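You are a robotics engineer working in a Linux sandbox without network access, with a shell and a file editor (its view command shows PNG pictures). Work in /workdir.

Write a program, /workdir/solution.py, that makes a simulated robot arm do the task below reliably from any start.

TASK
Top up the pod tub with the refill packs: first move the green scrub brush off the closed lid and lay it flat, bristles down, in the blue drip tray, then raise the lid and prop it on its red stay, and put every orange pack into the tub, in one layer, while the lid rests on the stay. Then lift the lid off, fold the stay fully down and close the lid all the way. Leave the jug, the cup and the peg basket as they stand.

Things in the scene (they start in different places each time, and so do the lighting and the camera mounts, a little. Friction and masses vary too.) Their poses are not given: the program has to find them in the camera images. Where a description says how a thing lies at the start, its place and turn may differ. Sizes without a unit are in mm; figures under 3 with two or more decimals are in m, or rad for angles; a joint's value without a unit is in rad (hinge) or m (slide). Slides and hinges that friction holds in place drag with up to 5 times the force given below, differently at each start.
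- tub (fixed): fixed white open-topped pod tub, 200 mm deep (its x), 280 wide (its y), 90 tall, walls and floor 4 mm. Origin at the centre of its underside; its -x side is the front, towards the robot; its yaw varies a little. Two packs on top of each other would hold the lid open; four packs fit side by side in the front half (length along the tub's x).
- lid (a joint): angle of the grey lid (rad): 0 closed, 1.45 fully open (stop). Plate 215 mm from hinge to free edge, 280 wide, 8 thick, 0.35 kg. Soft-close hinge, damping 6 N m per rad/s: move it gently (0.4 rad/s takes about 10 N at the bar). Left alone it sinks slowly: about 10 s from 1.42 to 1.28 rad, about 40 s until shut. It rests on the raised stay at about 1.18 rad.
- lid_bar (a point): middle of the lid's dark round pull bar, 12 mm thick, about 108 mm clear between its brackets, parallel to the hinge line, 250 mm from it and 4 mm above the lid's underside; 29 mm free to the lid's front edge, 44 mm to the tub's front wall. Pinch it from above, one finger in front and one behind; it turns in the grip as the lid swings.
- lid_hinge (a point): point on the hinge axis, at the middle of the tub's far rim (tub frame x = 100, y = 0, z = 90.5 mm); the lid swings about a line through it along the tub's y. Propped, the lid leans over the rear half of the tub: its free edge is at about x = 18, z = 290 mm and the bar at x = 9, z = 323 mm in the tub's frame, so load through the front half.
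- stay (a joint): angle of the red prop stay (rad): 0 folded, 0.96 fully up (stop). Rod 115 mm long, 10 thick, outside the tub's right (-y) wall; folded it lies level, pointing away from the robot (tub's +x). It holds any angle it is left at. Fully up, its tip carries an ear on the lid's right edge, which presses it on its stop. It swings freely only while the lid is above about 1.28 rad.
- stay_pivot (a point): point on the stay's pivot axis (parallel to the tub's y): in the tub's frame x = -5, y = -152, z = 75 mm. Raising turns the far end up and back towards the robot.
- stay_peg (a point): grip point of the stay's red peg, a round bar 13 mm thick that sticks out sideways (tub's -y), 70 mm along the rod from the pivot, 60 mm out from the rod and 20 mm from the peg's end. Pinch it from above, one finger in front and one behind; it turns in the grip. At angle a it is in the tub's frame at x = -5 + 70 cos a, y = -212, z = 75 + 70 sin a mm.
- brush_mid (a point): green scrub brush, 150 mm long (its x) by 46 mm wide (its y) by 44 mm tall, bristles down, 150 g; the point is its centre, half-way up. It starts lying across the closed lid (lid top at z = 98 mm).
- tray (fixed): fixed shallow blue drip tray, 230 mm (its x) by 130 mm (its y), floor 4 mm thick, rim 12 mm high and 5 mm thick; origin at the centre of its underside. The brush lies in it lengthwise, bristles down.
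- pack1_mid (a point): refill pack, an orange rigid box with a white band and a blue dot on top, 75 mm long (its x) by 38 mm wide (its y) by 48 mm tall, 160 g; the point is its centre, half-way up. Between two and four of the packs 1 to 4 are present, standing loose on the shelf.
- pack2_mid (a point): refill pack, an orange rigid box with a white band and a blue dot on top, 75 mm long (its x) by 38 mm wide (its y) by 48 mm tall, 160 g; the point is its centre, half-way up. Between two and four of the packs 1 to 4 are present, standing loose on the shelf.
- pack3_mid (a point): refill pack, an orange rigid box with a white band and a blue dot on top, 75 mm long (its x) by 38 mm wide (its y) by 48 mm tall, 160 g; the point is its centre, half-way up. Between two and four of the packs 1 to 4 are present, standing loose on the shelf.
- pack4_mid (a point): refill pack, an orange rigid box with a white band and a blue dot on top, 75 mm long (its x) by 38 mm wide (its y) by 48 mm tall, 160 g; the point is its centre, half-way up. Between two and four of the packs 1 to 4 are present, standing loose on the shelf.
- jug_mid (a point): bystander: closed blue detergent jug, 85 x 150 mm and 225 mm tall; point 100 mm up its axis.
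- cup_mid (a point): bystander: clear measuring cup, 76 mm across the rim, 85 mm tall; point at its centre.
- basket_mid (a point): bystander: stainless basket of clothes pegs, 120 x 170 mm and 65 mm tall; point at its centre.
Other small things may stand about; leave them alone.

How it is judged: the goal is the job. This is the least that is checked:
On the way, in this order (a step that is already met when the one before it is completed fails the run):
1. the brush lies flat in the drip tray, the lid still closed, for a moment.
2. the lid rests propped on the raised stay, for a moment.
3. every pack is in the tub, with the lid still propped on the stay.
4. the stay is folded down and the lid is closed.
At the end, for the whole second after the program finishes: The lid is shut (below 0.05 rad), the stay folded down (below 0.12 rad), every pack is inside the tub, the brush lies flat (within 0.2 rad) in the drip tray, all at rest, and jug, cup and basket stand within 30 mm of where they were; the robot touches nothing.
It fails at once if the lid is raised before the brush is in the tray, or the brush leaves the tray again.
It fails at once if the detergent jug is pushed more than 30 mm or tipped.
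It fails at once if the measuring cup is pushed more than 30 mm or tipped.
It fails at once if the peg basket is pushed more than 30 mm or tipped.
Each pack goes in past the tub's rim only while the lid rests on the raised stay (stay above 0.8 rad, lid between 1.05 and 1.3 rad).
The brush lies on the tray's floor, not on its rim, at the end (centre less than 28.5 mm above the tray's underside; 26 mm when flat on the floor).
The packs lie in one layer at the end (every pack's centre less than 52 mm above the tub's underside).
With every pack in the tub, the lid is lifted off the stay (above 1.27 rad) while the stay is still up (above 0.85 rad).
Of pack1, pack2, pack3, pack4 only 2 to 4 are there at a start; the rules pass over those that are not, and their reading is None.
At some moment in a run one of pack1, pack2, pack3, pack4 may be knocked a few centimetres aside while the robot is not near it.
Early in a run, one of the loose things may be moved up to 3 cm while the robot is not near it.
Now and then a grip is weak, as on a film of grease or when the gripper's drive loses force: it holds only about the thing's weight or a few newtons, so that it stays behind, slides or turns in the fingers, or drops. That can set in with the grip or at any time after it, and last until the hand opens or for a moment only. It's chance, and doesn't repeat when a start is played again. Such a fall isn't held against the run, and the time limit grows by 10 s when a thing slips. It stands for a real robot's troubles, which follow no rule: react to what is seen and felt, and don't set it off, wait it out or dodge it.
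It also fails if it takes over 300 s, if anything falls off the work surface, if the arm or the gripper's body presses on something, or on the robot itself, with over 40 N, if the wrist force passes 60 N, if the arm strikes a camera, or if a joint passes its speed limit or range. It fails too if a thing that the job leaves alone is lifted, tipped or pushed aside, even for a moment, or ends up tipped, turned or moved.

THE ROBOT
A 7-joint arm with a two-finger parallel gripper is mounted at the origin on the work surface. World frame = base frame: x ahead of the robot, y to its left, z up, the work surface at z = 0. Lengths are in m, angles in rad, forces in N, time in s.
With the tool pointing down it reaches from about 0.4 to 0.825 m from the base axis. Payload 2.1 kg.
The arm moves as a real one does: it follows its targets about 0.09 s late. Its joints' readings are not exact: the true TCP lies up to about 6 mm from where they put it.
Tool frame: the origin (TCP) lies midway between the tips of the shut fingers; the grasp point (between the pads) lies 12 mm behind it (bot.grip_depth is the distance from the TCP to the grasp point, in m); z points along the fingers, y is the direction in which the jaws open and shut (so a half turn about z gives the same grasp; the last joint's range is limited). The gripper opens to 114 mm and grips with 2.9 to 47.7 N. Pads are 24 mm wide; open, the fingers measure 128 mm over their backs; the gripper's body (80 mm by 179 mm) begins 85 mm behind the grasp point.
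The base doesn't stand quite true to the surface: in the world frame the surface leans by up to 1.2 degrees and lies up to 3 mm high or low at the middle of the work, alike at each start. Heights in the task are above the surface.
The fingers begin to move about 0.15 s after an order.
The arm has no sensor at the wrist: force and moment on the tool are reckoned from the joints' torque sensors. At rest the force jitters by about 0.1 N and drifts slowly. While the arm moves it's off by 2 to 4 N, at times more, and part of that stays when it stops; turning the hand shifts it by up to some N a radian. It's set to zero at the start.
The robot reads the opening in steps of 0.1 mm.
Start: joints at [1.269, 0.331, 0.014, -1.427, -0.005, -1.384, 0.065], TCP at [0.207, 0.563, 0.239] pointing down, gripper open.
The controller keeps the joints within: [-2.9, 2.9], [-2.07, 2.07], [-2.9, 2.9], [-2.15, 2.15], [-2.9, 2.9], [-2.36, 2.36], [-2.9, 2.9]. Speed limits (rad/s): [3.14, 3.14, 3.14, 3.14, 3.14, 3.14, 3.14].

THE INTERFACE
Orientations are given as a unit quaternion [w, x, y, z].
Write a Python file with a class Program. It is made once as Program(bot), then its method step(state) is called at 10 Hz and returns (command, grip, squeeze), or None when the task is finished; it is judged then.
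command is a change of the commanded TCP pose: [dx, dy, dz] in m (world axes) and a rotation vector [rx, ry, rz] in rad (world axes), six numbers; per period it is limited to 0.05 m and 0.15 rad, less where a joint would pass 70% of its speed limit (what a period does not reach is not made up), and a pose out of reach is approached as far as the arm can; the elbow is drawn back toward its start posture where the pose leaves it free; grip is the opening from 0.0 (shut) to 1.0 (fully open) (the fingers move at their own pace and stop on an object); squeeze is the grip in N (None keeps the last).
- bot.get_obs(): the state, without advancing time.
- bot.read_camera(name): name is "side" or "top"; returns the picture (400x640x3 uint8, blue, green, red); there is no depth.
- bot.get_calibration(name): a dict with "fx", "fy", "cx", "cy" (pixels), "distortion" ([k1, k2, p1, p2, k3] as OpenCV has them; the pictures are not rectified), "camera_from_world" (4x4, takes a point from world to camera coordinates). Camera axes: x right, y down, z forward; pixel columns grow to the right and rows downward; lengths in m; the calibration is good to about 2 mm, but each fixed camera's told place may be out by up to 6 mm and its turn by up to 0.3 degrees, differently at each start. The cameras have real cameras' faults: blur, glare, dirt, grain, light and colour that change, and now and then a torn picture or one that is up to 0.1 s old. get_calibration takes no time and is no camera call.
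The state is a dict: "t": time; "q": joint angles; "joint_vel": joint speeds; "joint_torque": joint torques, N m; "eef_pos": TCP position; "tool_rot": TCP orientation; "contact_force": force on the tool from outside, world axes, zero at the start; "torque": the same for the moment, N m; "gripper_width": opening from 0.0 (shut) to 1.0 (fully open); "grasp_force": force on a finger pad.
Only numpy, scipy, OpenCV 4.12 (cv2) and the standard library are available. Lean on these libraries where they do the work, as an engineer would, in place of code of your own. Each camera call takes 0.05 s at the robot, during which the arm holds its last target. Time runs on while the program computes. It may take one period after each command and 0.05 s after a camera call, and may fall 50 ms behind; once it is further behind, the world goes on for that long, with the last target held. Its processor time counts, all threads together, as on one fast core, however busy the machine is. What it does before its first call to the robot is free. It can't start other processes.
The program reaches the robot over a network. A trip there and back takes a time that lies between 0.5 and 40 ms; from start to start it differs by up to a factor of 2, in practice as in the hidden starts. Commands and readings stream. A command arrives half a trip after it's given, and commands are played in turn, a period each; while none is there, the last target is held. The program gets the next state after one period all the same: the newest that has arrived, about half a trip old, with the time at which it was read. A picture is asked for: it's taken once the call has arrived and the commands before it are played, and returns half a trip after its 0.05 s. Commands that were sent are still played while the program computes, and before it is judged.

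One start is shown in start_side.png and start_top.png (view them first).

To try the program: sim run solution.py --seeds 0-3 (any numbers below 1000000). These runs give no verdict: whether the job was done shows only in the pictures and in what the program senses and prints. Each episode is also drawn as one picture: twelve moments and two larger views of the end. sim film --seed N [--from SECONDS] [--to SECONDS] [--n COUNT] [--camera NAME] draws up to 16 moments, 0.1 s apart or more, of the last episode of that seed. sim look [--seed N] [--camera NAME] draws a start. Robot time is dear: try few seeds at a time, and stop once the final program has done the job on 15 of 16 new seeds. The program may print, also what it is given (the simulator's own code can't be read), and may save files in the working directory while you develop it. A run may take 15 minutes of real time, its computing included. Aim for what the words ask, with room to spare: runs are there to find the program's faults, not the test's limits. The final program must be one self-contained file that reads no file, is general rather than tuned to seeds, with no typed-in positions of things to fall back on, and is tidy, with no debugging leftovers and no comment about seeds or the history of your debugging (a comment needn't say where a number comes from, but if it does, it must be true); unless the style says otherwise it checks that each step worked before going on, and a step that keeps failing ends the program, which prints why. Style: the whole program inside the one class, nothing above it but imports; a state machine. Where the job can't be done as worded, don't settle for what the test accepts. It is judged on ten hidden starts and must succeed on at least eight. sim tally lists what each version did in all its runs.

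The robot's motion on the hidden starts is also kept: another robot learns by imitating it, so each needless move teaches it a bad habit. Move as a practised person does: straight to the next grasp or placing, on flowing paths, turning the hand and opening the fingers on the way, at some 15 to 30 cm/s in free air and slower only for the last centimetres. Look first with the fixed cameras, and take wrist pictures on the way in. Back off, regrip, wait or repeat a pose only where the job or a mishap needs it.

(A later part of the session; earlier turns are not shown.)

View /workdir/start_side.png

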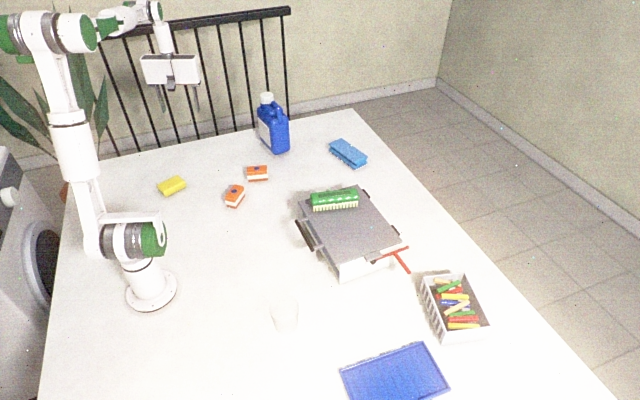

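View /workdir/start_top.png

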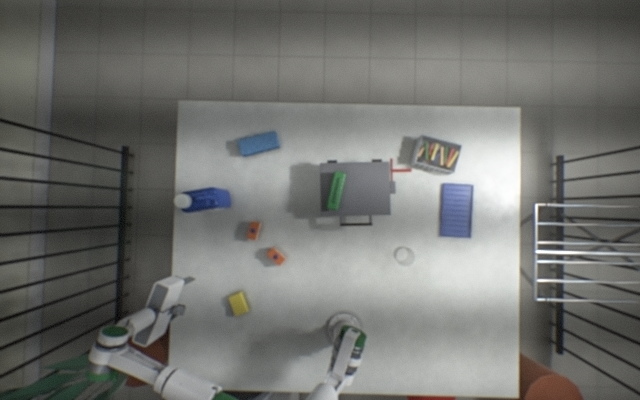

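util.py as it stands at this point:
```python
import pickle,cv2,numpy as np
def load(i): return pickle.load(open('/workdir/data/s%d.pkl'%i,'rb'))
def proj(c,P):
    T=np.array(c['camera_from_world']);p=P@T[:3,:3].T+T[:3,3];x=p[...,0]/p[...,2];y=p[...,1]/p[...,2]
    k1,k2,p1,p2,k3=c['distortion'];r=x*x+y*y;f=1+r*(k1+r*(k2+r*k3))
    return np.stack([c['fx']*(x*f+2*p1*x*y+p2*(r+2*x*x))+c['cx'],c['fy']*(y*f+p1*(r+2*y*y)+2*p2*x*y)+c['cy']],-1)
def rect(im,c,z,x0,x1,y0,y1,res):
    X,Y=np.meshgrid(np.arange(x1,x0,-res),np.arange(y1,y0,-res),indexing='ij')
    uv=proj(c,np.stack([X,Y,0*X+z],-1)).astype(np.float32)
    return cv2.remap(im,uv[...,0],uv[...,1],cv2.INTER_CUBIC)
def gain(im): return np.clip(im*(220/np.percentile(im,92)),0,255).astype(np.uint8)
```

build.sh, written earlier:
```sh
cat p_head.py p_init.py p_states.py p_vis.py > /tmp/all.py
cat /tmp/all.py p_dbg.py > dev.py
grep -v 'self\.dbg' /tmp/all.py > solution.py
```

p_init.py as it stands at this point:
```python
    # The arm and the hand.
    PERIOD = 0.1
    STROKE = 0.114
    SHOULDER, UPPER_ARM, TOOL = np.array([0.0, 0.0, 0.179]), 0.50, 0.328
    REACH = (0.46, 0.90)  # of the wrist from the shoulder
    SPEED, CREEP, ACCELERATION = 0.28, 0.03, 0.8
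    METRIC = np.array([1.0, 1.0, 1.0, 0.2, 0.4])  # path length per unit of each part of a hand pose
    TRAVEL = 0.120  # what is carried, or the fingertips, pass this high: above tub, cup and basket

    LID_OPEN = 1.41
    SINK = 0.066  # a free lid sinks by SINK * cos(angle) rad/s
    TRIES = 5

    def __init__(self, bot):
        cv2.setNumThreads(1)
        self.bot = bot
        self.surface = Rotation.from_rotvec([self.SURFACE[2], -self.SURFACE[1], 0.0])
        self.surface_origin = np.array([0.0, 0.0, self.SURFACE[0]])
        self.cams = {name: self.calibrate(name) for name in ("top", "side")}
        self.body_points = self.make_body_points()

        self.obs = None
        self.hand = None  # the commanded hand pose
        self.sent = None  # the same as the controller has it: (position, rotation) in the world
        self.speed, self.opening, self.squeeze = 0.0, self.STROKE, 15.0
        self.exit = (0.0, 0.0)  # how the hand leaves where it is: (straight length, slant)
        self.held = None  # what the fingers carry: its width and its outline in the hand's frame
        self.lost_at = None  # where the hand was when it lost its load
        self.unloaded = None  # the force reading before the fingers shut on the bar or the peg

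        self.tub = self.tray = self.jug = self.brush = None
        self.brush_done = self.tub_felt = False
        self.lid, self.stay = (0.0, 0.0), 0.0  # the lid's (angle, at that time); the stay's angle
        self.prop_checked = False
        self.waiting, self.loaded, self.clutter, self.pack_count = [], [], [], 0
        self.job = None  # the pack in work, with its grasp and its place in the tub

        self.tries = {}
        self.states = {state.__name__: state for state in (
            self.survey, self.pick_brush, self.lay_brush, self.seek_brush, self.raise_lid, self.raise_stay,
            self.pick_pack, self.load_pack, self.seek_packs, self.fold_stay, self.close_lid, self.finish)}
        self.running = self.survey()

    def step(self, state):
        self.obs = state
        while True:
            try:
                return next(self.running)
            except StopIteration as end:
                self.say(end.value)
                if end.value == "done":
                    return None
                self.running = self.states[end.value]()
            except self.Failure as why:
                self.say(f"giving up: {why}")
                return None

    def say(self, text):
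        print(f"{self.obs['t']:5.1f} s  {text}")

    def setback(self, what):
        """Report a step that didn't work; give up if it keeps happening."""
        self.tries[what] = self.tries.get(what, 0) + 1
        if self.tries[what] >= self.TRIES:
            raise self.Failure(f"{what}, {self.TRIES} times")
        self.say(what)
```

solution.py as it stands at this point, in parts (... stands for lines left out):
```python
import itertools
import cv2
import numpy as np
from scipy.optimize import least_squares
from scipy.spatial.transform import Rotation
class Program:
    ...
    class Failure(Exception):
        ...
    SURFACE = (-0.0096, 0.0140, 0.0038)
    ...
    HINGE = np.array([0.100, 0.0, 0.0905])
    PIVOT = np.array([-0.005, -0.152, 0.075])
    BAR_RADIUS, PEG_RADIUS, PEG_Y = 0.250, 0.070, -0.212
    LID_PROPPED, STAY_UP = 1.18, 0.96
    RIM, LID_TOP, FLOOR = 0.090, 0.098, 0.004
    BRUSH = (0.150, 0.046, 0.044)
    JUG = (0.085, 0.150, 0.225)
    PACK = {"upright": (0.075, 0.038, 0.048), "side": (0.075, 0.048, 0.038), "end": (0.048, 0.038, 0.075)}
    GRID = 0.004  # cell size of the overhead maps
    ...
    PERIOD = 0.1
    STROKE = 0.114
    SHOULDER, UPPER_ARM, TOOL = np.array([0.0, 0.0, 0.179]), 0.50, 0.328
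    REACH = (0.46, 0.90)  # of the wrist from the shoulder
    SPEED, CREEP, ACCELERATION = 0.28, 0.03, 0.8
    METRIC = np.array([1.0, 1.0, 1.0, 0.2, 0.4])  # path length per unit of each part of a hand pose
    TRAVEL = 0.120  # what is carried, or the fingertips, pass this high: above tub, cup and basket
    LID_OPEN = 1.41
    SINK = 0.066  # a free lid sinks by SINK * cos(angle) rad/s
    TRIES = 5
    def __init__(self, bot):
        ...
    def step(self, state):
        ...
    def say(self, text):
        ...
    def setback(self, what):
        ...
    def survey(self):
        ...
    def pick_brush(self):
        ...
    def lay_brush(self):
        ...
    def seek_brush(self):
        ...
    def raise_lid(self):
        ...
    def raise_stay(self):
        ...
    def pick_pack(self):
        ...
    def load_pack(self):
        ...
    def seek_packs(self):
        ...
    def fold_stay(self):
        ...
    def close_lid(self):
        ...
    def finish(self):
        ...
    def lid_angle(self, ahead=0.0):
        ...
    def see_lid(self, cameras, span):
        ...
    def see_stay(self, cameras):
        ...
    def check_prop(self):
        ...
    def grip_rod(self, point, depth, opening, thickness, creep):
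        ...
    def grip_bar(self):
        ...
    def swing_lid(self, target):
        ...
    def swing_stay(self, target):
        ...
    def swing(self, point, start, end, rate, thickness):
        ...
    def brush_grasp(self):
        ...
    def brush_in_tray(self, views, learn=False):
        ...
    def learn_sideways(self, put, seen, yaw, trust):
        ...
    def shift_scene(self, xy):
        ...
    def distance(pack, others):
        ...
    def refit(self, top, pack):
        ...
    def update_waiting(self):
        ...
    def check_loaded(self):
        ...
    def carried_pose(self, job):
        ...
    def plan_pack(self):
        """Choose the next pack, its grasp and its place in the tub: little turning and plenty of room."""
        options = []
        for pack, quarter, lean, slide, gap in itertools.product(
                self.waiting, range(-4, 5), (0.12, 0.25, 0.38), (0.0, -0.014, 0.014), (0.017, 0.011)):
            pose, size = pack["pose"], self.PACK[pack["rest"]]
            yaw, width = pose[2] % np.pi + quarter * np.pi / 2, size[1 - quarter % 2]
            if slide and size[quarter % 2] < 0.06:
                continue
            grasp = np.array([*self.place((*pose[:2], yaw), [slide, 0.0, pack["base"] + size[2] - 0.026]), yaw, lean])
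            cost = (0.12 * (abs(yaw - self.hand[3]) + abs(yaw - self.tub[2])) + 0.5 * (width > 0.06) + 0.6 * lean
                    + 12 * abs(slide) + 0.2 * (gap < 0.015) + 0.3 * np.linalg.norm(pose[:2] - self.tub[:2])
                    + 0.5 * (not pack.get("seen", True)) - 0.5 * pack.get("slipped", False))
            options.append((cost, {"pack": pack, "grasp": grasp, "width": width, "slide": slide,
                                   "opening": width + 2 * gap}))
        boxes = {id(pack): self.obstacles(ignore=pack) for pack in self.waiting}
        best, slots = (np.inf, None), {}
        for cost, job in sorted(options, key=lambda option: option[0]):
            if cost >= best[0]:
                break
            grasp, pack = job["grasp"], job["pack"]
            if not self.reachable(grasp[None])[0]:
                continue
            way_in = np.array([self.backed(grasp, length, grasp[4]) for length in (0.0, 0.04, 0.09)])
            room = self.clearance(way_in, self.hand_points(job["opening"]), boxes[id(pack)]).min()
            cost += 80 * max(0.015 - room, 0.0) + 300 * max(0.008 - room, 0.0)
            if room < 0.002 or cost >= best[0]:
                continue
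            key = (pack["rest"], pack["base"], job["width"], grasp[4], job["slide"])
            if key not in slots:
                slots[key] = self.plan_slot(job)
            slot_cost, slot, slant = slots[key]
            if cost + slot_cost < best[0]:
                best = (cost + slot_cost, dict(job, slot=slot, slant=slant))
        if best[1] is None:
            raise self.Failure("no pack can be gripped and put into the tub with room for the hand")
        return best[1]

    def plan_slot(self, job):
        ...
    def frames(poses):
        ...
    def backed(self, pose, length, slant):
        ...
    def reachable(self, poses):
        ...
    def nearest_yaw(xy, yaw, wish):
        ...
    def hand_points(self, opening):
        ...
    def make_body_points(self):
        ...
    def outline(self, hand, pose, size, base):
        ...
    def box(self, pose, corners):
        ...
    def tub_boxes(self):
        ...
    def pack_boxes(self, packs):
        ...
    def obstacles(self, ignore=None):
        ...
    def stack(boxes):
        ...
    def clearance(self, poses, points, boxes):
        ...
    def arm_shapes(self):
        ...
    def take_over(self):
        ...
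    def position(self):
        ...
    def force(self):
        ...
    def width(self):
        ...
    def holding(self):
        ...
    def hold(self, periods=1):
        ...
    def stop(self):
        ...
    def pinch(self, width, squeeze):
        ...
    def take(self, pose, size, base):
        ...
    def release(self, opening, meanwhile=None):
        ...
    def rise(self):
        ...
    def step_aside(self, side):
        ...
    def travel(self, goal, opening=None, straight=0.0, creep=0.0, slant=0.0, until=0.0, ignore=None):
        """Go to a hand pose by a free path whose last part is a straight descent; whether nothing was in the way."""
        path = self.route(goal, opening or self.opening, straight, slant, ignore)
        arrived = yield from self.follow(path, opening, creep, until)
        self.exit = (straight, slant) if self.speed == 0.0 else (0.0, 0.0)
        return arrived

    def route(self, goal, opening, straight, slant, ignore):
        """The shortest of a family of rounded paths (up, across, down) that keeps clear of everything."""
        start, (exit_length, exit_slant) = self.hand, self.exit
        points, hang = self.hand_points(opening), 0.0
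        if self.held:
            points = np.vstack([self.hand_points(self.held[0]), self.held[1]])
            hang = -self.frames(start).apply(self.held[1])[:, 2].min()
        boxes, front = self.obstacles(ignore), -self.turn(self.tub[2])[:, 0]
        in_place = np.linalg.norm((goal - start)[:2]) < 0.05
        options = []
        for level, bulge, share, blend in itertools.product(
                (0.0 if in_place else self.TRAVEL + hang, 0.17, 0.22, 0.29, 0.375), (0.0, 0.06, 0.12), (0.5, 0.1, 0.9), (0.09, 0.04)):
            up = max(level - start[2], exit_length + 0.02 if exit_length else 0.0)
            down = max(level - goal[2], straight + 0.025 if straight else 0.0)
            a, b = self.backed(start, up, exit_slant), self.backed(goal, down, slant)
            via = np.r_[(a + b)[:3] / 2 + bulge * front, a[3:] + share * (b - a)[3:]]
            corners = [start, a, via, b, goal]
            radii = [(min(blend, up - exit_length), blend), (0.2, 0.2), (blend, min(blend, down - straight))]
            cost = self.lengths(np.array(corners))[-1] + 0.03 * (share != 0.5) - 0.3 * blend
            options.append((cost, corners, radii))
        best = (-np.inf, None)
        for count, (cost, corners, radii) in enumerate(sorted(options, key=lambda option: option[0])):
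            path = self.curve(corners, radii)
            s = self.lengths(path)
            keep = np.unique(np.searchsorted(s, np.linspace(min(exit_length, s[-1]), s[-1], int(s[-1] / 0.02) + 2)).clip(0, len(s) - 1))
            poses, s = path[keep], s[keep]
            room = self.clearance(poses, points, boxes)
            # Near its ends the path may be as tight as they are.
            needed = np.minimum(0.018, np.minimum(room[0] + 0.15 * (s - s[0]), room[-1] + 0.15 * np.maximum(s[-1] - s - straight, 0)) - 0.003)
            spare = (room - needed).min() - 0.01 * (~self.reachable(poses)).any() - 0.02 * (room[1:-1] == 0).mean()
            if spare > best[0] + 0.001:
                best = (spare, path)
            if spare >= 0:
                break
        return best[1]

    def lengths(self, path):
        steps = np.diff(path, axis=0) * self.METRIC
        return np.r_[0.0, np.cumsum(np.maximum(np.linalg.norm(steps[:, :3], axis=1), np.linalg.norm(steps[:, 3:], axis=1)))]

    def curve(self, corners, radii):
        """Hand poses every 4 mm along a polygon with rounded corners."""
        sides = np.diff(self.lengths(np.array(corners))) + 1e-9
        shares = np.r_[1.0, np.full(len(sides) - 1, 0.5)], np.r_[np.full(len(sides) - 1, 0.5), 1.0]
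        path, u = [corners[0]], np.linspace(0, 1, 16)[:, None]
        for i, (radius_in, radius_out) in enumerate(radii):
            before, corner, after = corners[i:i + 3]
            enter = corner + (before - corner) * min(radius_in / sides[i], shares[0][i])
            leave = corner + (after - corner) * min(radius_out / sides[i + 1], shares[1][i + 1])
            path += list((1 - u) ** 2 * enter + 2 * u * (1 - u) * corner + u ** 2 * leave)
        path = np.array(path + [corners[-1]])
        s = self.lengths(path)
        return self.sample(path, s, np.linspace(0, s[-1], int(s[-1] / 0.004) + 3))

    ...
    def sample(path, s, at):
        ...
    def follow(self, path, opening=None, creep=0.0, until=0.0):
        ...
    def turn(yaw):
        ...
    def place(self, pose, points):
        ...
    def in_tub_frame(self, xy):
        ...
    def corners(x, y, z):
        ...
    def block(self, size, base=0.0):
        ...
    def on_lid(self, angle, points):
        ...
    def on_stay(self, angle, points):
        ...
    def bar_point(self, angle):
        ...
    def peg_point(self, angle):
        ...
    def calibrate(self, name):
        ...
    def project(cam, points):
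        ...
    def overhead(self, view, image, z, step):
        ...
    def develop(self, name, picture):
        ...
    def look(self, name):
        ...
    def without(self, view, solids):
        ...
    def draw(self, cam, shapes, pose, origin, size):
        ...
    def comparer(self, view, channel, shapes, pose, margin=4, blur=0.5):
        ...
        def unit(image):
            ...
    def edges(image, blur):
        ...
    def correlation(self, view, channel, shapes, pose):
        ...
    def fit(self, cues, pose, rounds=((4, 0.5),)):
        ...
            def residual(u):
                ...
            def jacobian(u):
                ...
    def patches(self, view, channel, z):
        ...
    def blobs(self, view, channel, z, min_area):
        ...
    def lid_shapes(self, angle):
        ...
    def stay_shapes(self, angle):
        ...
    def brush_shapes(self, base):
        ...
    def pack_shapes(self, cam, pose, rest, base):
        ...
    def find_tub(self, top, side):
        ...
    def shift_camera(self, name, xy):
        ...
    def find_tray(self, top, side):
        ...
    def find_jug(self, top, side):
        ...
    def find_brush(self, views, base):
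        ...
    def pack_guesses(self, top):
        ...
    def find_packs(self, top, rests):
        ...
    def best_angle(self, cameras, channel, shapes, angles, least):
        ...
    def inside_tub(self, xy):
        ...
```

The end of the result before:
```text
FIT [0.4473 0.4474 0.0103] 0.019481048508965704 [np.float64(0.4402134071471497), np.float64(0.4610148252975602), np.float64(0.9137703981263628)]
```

```bash
cd /workdir; cat > tplan.py <<'E'
from util import *
import time,sys,dev,glob
class B:
    def __init__(s,d): s.d=d;s.i=0
    def get_calibration(s,n): return s.d['cal'][n]
    def get_obs(s): return s.d['st']
    def read_camera(s,n): s.i+=1;return s.d['img'][n][s.i%3]
for i in range(12):
    d=load(i);p=dev.Program(B(d));p.obs=d['st'];L=[]
    p.dbg=lambda *a,v=0:L.append(a)
    t=time.time();list(p.survey());print('--',i,round(time.time()-t,2))
    p.brush=None;p.stay=.96;p.lid=(1.18,0);p.hand=np.array([*p.peg_point(.96),p.tub[2]+1.57,0]);p.exit=(.024,0)
    while p.waiting:
        t=time.time();j=p.plan_pack();t1=time.time();pl=[a for a in L if a[0]=='  plan'][-1]
        p.route(j['grasp'],j['opening'],.035,j['grasp'][4],j['pack']);r1=L[-1];t2=time.time()
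        p.hand=j['grasp'].copy();p.exit=(.035,j['grasp'][4]);pk=j['pack']
        p.held=(j['width'],p.outline(p.hand,pk['pose'],p.PACK[pk['rest']],0));p.waiting=[k for k in p.waiting if k is not pk]
        p.route(j['slot'],.04,.075,j['slant'],None);r2=L[-1];t3=time.time()
        p.hand=j['slot'].copy();p.exit=(.07,j['slant']);p.held=None
        p.loaded.append(dict(pk,pose=p.carried_pose(j),base=.004))
        print(pl[1:3],'yaw,lean',j['grasp'][3:].round(2),'w',j['width'],round(j['opening'],3),j['slide'],'room',pl[8],p.in_tub_frame(j['slot']).round(3),r1[1:],r2[1:],np.diff([t,t1,t2,t3]).round(2))
    p.route(np.array([*p.bar_point(1.18)-[0,0,.013],p.tub[2]+1.57,0]),.05,.03,0,None);print(L[-1])
E
OPENBLAS_NUM_THREADS=1 python3 tplan.py | sed 's/np.float64//g;s/np.float32//g;s/[()]//g'
```

```text
  0.0 s  3 packs to load
-- 0 0.82
0.41, 0.0 yaw,lean [-0.39  0.12] w 0.038 0.072 0.0 room 0.053 [-0.04  -0.057] 71, 0.0175, 1.044, 'top', 0.375 0, 0.0005, 0.519, 'top', 0.142 [0.03 0.34 0.02]
0.23, 0.01 yaw,lean [-0.29  0.12] w 0.038 0.072 0.0 room 0.165 [-0.04   0.003] 0, 0.01, 0.532, 'top', 0.12 0, 0.0018, 0.524, 'top', 0.142 [0.03 0.02 0.02]
0.55, 0.01 yaw,lean [-0.86  0.12] w 0.038 0.072 0.014 room 0.016 [-0.026  0.063] 0, 0.0027, 0.559, 'top', 0.12 0, 0.0016, 0.536, 'top', 0.142 [0.04 0.02 0.02]
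'  route', 89, -0.0021, 0.54, 'top', 0.355
  0.0 s  2 packs to load
-- 1 0.92
0.38, 0.0 yaw,lean [1.34 0.12] w 0.038 0.072 0.0 room 0.049 [-0.04  -0.029] 72, 0.0175, 1.124, 'top', 0.375 0, 0.0, 0.605, 'top', 0.142 [0.02 0.17 0.01]
0.36, 0.0 yaw,lean [-0.79  0.12] w 0.038 0.072 0.0 room 0.093 [-0.04   0.031] 0, 0.0106, 0.436, 'top', 0.12 0, 0.003, 0.428, 'top', 0.142 [0.01 0.01 0.01]
'  route', 35, 0.0006, 0.582, 'top', 0.354
  0.0 s  3 packs to load
-- 2 1.04
0.34, 0.0 yaw,lean [0.11 0.12] w 0.038 0.072 0.0 room 0.032 [-0.04  -0.057] 72, 0.0137, 1.018, 'top', 0.375 1, -0.0005, 0.494, 'top', 0.142 [0.03 0.34 0.03]
0.58, 0.01 yaw,lean [0.82 0.12] w 0.038 0.072 0.014 room 0.068 [-0.026  0.003] 0, 0.0098, 0.588, 'top', 0.12 0, 0.0012, 0.587, 'top', 0.142 [0.1  0.02 0.02]
0.72, 0.03 yaw,lean [0.01 0.38] w 0.038 0.072 0.0 room 0.01 [-0.04   0.063] 0, 0.003, 0.517, 'top', 0.12 0, 0.003, 0.5, 'top', 0.142 [0.08 0.02 0.02]
'  route', 35, 0.0013, 0.61, 'top', 0.354
  0.0 s  2 packs to load
-- 3 1.03
0.33, 0.0 yaw,lean [1.55 0.12] w 0.038 0.072 0.0 room 0.022 [-0.04  -0.029] 72, 0.0038, 0.944, 'top', 0.375 2, 0.0005, 0.51, 'top', 0.142 [0.01 0.23 0.03]
0.44, 0.0 yaw,lean [-1.22  0.12] w 0.038 0.072 0.0 room 0.063 [-0.04   0.031] 2, 0.0106, 0.453, 'top', 0.12 2, 0.003, 0.447, 'top', 0.142 [0.02 0.03 0.03]
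'  route', 35, 0.0006, 0.582, 'top', 0.354
  0.0 s  4 packs to load
-- 4 1.07
0.38, 0.0 yaw,lean [-0.2   0.12] w 0.038 0.072 0.0 room 0.041 [-0.04  -0.085] 72, 0.0175, 1.061, 'top', 0.375 1, 0.0004, 0.578, 'top', 0.142 [0.04 0.29 0.02]
0.38, 0.01 yaw,lean [0.11 0.12] w 0.038 0.06 0.0 room 0.017 [-0.04  -0.025] 1, 0.0015, 0.452, 'top', 0.12 0, 0.0029, 0.42, 'top', 0.142 [0.06 0.02 0.02]
0.47, 0.01 yaw,lean [0.65 0.25] w 0.038 0.072 0.0 room 0.014 [-0.04   0.035] 0, 0.003, 0.483, 'top', 0.12 0, 0.003, 0.46, 'top', 0.142 [0.05 0.02 0.02]
1.12, 0.0 yaw,lean [-1.46  0.38] w 0.075 0.109 0.0 room 0.035 [0.045 0.05 ] 0, 0.0083, 0.428, 'top', 0.12 1, 0.003, 0.463, 'top', 0.142 [0.09 0.02 0.02]
'  route', 89, -0.0034, 0.618, 'top', 0.354
  0.0 s  4 packs to load
-- 5 1.06
0.41, 0.0 yaw,lean [1.61 0.12] w 0.038 0.072 0.0 room 0.045 [-0.04  -0.089] 72, 0.0175, 1.132, 'top', 0.375 1, 0.0, 0.69, 'top', 0.142 [0.06 0.31 0.02]
0.28, 0.0 yaw,lean [-0.56  0.12] w 0.038 0.072 0.0 room 0.073 [-0.04  -0.029] 0, 0.003, 0.538, 'top', 0.12 0, 0.003, 0.514, 'top', 0.142 [0.03 0.02 0.02]
0.35, 0.0 yaw,lean [-0.77  0.12] w 0.038 0.072 0.0 room 0.058 [-0.04   0.031] 0, 0.0106, 0.523, 'top', 0.12 0, 0.003, 0.506, 'top', 0.142 [0.02 0.01 0.02]
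0.69, 0.09 yaw,lean [0.9  0.12] w 0.038 0.072 0.014 room 0.013 [-0.026  0.091] 3, -0.0004, 0.356, 'top', 0.12 0, 0.003, 0.38, 'top', 0.142 [0.06 0.03 0.02]
'  route', 89, -0.0024, 0.587, 'top', 0.354
  0.0 s  2 packs to load
-- 6 0.86
0.35, 0.0 yaw,lean [0.33 0.12] w 0.038 0.072 0.0 room 0.07 [-0.04  -0.029] 72, 0.0175, 1.037, 'top', 0.375 2, 0.0005, 0.528, 'top', 0.142 [0.03 0.28 0.03]
1.02, 0.04 yaw,lean [-1.43  0.12] w 0.075 0.109 0.0 room 0.137 [-0.04  0.05] 0, 0.0098, 0.512, 'top', 0.12 0, 0.003, 0.489, 'top', 0.142 [0.02 0.02 0.02]
'  route', 33, 0.0006, 0.582, 'top', 0.354
  0.0 s  3 packs to load
-- 7 0.99
0.33, 0.0 yaw,lean [0.36 0.12] w 0.038 0.072 0.0 room 0.027 [-0.04  -0.057] 72, 0.0086, 0.98, 'top', 0.375 0, 0.0005, 0.466, 'top', 0.142 [0.02 0.21 0.02]
0.31, 0.01 yaw,lean [0.53 0.12] w 0.038 0.072 0.0 room 0.103 [-0.04   0.003] 0, 0.0099, 0.487, 'top', 0.12 0, 0.0023, 0.483, 'top', 0.142 [0.03 0.02 0.02]
0.49, 0.01 yaw,lean [1.23 0.12] w 0.038 0.072 0.0 room 0.035 [-0.04   0.063] 0, 0.0106, 0.493, 'top', 0.12 0, 0.003, 0.471, 'top', 0.142 [0.02 0.02 0.02]
'  route', 33, 0.0006, 0.582, 'top', 0.354
  0.0 s  2 packs to load
-- 8 1.0
0.33, 0.0 yaw,lean [1.16 0.12] w 0.038 0.072 0.0 room 0.016 [-0.04  -0.029] 89, -0.002, 0.948, 'top', 0.375 89, -0.0025, 0.679, 'top', 0.22 [0.03 0.37 0.31]
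0.4, 0.0 yaw,lean [1.08 0.12] w 0.038 0.072 0.0 room 0.03 [-0.04   0.031] 0, 0.0097, 0.428, 'top', 0.12 0, 0.003, 0.412, 'top', 0.142 [0.02 0.02 0.02]
'  route', 35, 0.0006, 0.582, 'top', 0.354
  0.0 s  4 packs to load
-- 9 1.25
0.35, 0.0 yaw,lean [1.37 0.12] w 0.038 0.072 0.0 room 0.046 [-0.04  -0.085] 72, 0.0175, 1.018, 'top', 0.375 3, 0.0003, 0.591, 'top', 0.142 [0.04 0.28 0.02]
0.39, 0.01 yaw,lean [-0.8   0.12] w 0.038 0.072 0.0 room 0.073 [-0.04  -0.025] 0, 0.003, 0.581, 'top', 0.12 0, 0.003, 0.563, 'top', 0.142 [0.05 0.02 0.02]
0.38, 0.03 yaw,lean [0.33 0.38] w 0.038 0.072 0.0 room 0.015 [-0.04   0.035] 0, 0.003, 0.412, 'top', 0.12 0, 0.003, 0.393, 'top', 0.142 [0.05 0.02 0.02]
1.15, 0.0 yaw,lean [1.25 0.38] w 0.075 0.109 0.0 room 0.057 [0.045 0.05 ] 0, 0.0052, 0.521, 'top', 0.12 0, 0.003, 0.562, 'top', 0.142 [0.12 0.02 0.02]
'  route', 89, -0.0034, 0.618, 'top', 0.354
  0.0 s  2 packs to load
-- 10 1.13
0.37, 0.0 yaw,lean [1.35 0.12] w 0.038 0.072 0.0 room 0.096 [-0.04  -0.029] 72, 0.0175, 1.086, 'top', 0.375 3, -0.0005, 0.588, 'top', 0.142 [0.02 0.23 0.03]
0.42, 0.0 yaw,lean [0.8  0.12] w 0.038 0.072 0.0 room 0.157 [-0.04   0.031] 0, 0.0106, 0.61, 'top', 0.12 0, 0.003, 0.589, 'top', 0.142 [0.02 0.02 0.02]
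'  route', 35, 0.0006, 0.582, 'top', 0.354
  0.0 s  2 packs to load
-- 11 1.09
0.34, 0.0 yaw,lean [0.66 0.12] w 0.038 0.072 0.0 room 0.025 [-0.04  -0.029] 72, 0.0066, 0.977, 'top', 0.375 0, 0.0002, 0.453, 'top', 0.142 [0.03 0.33 0.02]
0.28, 0.0 yaw,lean [0.08 0.12] w 0.038 0.072 0.0 room 0.105 [-0.04   0.031] 0, 0.0106, 0.715, 'top', 0.12 0, 0.003, 0.693, 'top', 0.142 [0.02 0.01 0.02]
'  route', 35, 0.0006, 0.582, 'top', 0.354
```

```bash
cd /workdir; python3 - <<'E'
s=open('p_states.py').read()
a=s.index("    def route(");b=s.index("    def lengths(")
s=s[:a]+'''    def routes(self, goal, straight, slant, hang):
        """Polygons (corners, rounding) from the hand to a goal, shortest first.

        Each goes up, across and down; across either directly or by a lane in front of the open lid.
        """
        start, (exit_length, exit_slant) = self.hand, self.exit
        lowest = self.TRAVEL + hang if np.linalg.norm((goal - start)[:2]) > 0.05 else 0.0
        lanes = [(np.inf, 0.3)] + list(itertools.product((-0.06, -0.10, -0.14), (0.25, 0.02)))
        options = []
        for level, (lane, inset) in itertools.product((lowest, 0.19, 0.27, 0.375), lanes):
            up = max(level - start[2], exit_length + 0.02 if exit_length else 0.0)
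            down = max(level - goal[2], straight + 0.025 if straight else 0.0)
            a, b = self.backed(start, up, exit_slant), self.backed(goal, down, slant)
            across = np.array([a, a + inset * (b - a), b - inset * (b - a), b])
            shifts = [min(lane - self.in_tub_frame(via)[0], 0.0) for via in across[1:3]]
            if lane < np.inf and not any(shifts):
                continue
            across[1:3, :2] += np.outer(shifts, self.turn(self.tub[2])[:2, 0])
            way = np.r_[0.0, np.cumsum(np.linalg.norm(np.diff(across[:, :3], axis=0), axis=1) + 1e-6)]
            for timing, extra in ((way / way[-1], 0.0), ([0, 0, 0.5, 1], 0.04), ([0, 0.5, 1, 1], 0.04)):
                across[:, 3:] = a[3:] + np.outer(timing, (b - a)[3:])
                corners = np.vstack([start, across, goal])
                length = self.lengths(corners)[-1] + extra
                for blend in (0.09, 0.04):
                    rounding = [(min(blend, up - exit_length), blend), (0.2, 0.2), (0.2, 0.2),
                                (blend, min(blend, down - straight))]
                    options.append((length - 0.3 * blend, corners, rounding))
        return [option[1:] for option in sorted(options, key=lambda option: option[0])]

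    def route(self, goal, opening, straight, slant, ignore):
        """The shortest rounded path that keeps clear of everything; failing that, the one with most room."""
        points, hang = self.hand_points(opening), 0.0
        if self.held:
            points = np.vstack([self.hand_points(self.held[0]), self.held[1]])
            hang = -self.frames(self.hand).apply(self.held[1])[:, 2].min()
        boxes, best = self.obstacles(ignore), (-np.inf, None)
        for count, (corners, rounding) in enumerate(self.routes(goal, straight, slant, hang)):
            path = self.curve(corners, rounding)
            s = self.lengths(path)
            at = np.linspace(min(self.exit[0], s[-1]), s[-1], int(s[-1] / 0.02) + 3)
            poses = self.sample(path, s, at)
            room = self.clearance(poses, points, boxes)
            # Near its ends a path may be as tight as they are.
            at_ends = np.minimum(room[0] + 0.1 * (at - at[0]), room[-1] + 0.1 * np.maximum(s[-1] - straight - at, 0))
            spare = (room - np.minimum(0.016, 0.7 * at_ends)).min()
            spare -= 0.01 * (~self.reachable(poses[1:])).any() + 0.05 * (room[1:-1] == 0).mean()
            if spare > best[0] + 0.001:
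                best = (spare, path)
            if spare > -0.002:
                break
        self.dbg('  route', count, round(float(best[0]), 4), round(self.lengths(best[1])[-1], 3), 'top', round(best[1][:, 2].max(), 3), v=1)
        return best[1]

'''+s[b:]
s=s.replace("def curve(self, corners, radii):","def curve(self, corners, rounding):").replace("in enumerate(radii):","in enumerate(rounding):")
open('p_states.py','w').write(s)
E
sed -i 's/REACH = (0.46/REACH = (0.452/' p_init.py; sh build.sh; OPENBLAS_NUM_THREADS=1 python3 tplan.py | sed 's/np.float64//g;s/np.float32//g;s/[()]//g' | sed -E 's/.*room [0-9.]+ //' | grep -v packs
```

```text
-- 0 1.1
[-0.04  -0.057] 23, 0.0119, 0.713, 'top', 0.176 0, 0.0044, 0.532, 'top', 0.142 [0.04 0.1  0.02]
[-0.04   0.003] 0, 0.0126, 0.54, 'top', 0.12 0, 0.0041, 0.537, 'top', 0.142 [0.03 0.02 0.02]
[-0.026  0.063] 0, 0.0039, 0.566, 'top', 0.12 0, 0.0027, 0.549, 'top', 0.142 [0.04 0.02 0.02]
'  route', 5, -0.0017, 0.457, 'top', 0.351
-- 1 1.02
[-0.04  -0.029] 53, 0.018, 0.849, 'top', 0.176 0, 0.0041, 0.613, 'top', 0.142 [0.03 0.24 0.01]
[-0.04   0.031] 0, 0.0126, 0.446, 'top', 0.12 0, 0.0041, 0.44, 'top', 0.142 [0.02 0.01 0.01]
'  route', 5, -0.0016, 0.45, 'top', 0.351
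-- 2 1.04
[-0.04  -0.057] 21, 0.0157, 0.666, 'top', 0.176 0, 0.0041, 0.506, 'top', 0.142 [0.04 0.1  0.02]
[-0.04   0.003] 0, 0.0124, 0.591, 'top', 0.12 0, 0.0041, 0.586, 'top', 0.142 [0.05 0.02 0.02]
[-0.04   0.063] 0, 0.0031, 0.52, 'top', 0.12 0, 0.0041, 0.513, 'top', 0.142 [0.06 0.02 0.02]
'  route', 2, -0.0018, 0.475, 'top', 0.351
-- 3 1.07
[-0.04  -0.029] 49, 0.0065, 0.663, 'top', 0.176 0, -0.0017, 0.5, 'top', 0.142 [0.03 0.2  0.02]
[-0.04   0.031] 2, 0.0126, 0.475, 'top', 0.12 2, 0.0041, 0.465, 'top', 0.142 [0.02 0.02 0.03]
'  route', 5, -0.0016, 0.45, 'top', 0.351
-- 4 1.09
[-0.04  -0.085] 18, 0.019, 0.701, 'top', 0.176 0, 0.004, 0.564, 'top', 0.142 [0.05 0.1  0.02]
[-0.04  -0.025] 0, 0.0002, 0.448, 'top', 0.12 0, 0.0041, 0.43, 'top', 0.142 [0.05 0.02 0.02]
[-0.04   0.035] 0, 0.0043, 0.49, 'top', 0.12 0, 0.004, 0.471, 'top', 0.142 [0.06 0.01 0.02]
[0.045 0.05 ] 0, 0.0101, 0.439, 'top', 0.12 2, 0.0045, 0.495, 'top', 0.142 [0.12 0.02 0.03]
'  route', 4, -0.0014, 0.493, 'top', 0.351
-- 5 1.08
[-0.04  -0.089] 64, 0.0172, 0.889, 'top', 0.176 4, 0.0036, 0.699, 'top', 0.142 [0.04 0.26 0.03]
[-0.04  -0.029] 0, 0.0016, 0.546, 'top', 0.12 0, 0.0041, 0.527, 'top', 0.142 [0.03 0.02 0.02]
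[-0.04   0.031] 0, 0.0126, 0.532, 'top', 0.12 0, 0.0041, 0.519, 'top', 0.142 [0.02 0.02 0.02]
[-0.026  0.091] 0, 0.0022, 0.358, 'top', 0.12 0, 0.0041, 0.393, 'top', 0.142 [0.07 0.01 0.02]
'  route', 5, -0.0018, 0.462, 'top', 0.351
-- 6 0.85
[-0.04  -0.029] 44, -0.0016, 0.766, 'top', 0.176 1, 0.0043, 0.537, 'top', 0.142 [0.02 0.18 0.02]
[-0.04  0.05] 0, 0.0126, 0.521, 'top', 0.12 0, 0.0041, 0.502, 'top', 0.142 [0.02 0.02 0.02]
'  route', 5, -0.0015, 0.451, 'top', 0.351
-- 7 0.92
[-0.04  -0.057] 21, 0.0106, 0.638, 'top', 0.176 0, 0.0041, 0.477, 'top', 0.142 [0.03 0.1  0.02]
[-0.04   0.003] 0, 0.0126, 0.496, 'top', 0.12 0, 0.0041, 0.495, 'top', 0.142 [0.03 0.02 0.02]
[-0.04   0.063] 0, 0.0126, 0.5, 'top', 0.12 0, 0.0041, 0.482, 'top', 0.142 [0.02 0.02 0.02]
'  route', 5, -0.0015, 0.453, 'top', 0.351
-- 8 0.98
[-0.04  -0.029] 100, 0.0004, 0.882, 'top', 0.27 66, 0.0009, 0.718, 'top', 0.27 [0.02 0.35 0.24]
[-0.04   0.031] 0, 0.0126, 0.436, 'top', 0.12 0, 0.0041, 0.422, 'top', 0.142 [0.02 0.02 0.02]
'  route', 5, -0.0016, 0.45, 'top', 0.351
-- 9 1.01
[-0.04  -0.085] 58, 0.018, 0.757, 'top', 0.176 2, 0.0022, 0.602, 'top', 0.142 [0.04 0.25 0.03]
[-0.04  -0.025] 0, 0.0026, 0.587, 'top', 0.12 0, 0.0041, 0.575, 'top', 0.142 [0.06 0.01 0.02]
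[-0.04   0.035] 0, 0.0044, 0.42, 'top', 0.12 0, 0.004, 0.402, 'top', 0.142 [0.04 0.02 0.02]
[0.045 0.05 ] 0, 0.0095, 0.528, 'top', 0.12 0, 0.0045, 0.571, 'top', 0.142 [0.11 0.01 0.01]
'  route', 4, -0.0014, 0.493, 'top', 0.351
-- 10 1.06
[-0.04  -0.029] 68, 0.0179, 0.861, 'top', 0.176 5, 0.0034, 0.609, 'top', 0.142 [0.02 0.26 0.02]
[-0.04   0.031] 0, 0.0126, 0.614, 'top', 0.12 0, 0.0041, 0.598, 'top', 0.142 [0.01 0.01 0.01]
'  route', 5, -0.0016, 0.45, 'top', 0.351
-- 11 1.01
[-0.04  -0.029] 43, 0.0047, 0.659, 'top', 0.176 0, 0.0046, 0.464, 'top', 0.142 [0.03 0.17 0.02]
[-0.04   0.031] 0, 0.0126, 0.716, 'top', 0.12 0, 0.0041, 0.697, 'top', 0.142 [0.02 0.02 0.02]
'  route', 5, -0.0016, 0.45, 'top', 0.351
```

```bash
cd /workdir; sed -i 's/for length in (0.0, 0.04, 0.09)/for length in (0.0, 0.04, 0.08, 0.12)/; s/(0.12, 0.25, 0.38), (0.0/(0.12, 0.05, 0.25, 0.38), (0.0/; s/+ 0.6 \* lean$/+ 0.6 * abs(lean - 0.12)/' p_states.py; sh build.sh; sim run dev.py --seeds 3 | sed 's/np.float64//g;s/array//g'
```

```text
seed 3: ran (51.17 s, 0.4 s of it while the program computed)
  peaks (forces smoothed over 0.04 s; joint_speed as a share of its limit): {'wrist_N': 15.8, 'joint_speed': 0.36}
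  printed:
           tub [0.601 0.093 0.017] 0.7633 [-0.859  1.712  2.962] 0.7246 0.6348
      0.8 s  2 packs to load
      0.8 s  pick_brush
      5.0 s  lay_brush
      8.1 s  raise_lid
           bar felt 0.0000 0.0000
           brush check [ 0.485 -0.317  0.025] 0.9587 {'pose': ([ 0.478, -0.317,  0.007]), 'base': 0.004, 'fresh': True}
           sideways 0.0001 [-0.007  1.   ] along -0.0077
     15.6 s  raise_stay
           peg felt [0. 0.] lid 1.3658
             refit [0. 0. 0.] 0.9649
             refit [ 0.    -0.     0.011] 0.9703
     20.6 s  pick_pack
           see stay ['side'] 0.8505 expected 0.9600
           see lid ['side'] 1.3582 expected 1.2777
           see lid ['side'] 1.3418 expected 1.3340
           see lid ['side'] 1.3227 expected 1.3170
           see lid ['side'] 1.3022 expected 1.2958
           see lid ['side'] 1.2794 expected 1.2732
           see lid ['side'] 1.2545 expected 1.2478
           see lid ['side'] 1.2284 expected 1.2205
           see lid ['side'] 1.2295 expected 1.2107
           see lid ['side'] 1.2297 expected 1.2096
           see lid ['side'] 1.2297 expected 1.2097
           see lid ['side'] 1.2298 expected 1.2099
           see lid ['side'] 1.2298 expected 1.2099
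           see lid ['side'] 1.2299 expected 1.2100
           see lid ['side'] 1.2298 expected 1.2100
           see lid ['side'] 1.2298 expected 1.2098
           see lid ['side'] 1.2298 expected 1.2099
           see lid ['side'] 1.2298 expected 1.2098
           see lid ['side'] 1.2299 expected 1.2099
           see lid ['side'] 1.2298 expected 1.2100
           see lid ['side'] 1.2298 expected 1.2100
           see lid ['side'] 1.2298 expected 1.2100
           see lid ['side'] 1.2298 expected 1.2098
           see lid ['side'] 1.2298 expected 1.2099
           see lid ['side'] 1.2298 expected 1.2097
           see lid ['side'] 1.2298 expected 1.2099
     49.7 s  giving up: the lid doesn't come down on the stay
    data/run_19016750.pkl
seed 3 drawn, picture: /workdir/pics/film_15_3.png
1 run
```

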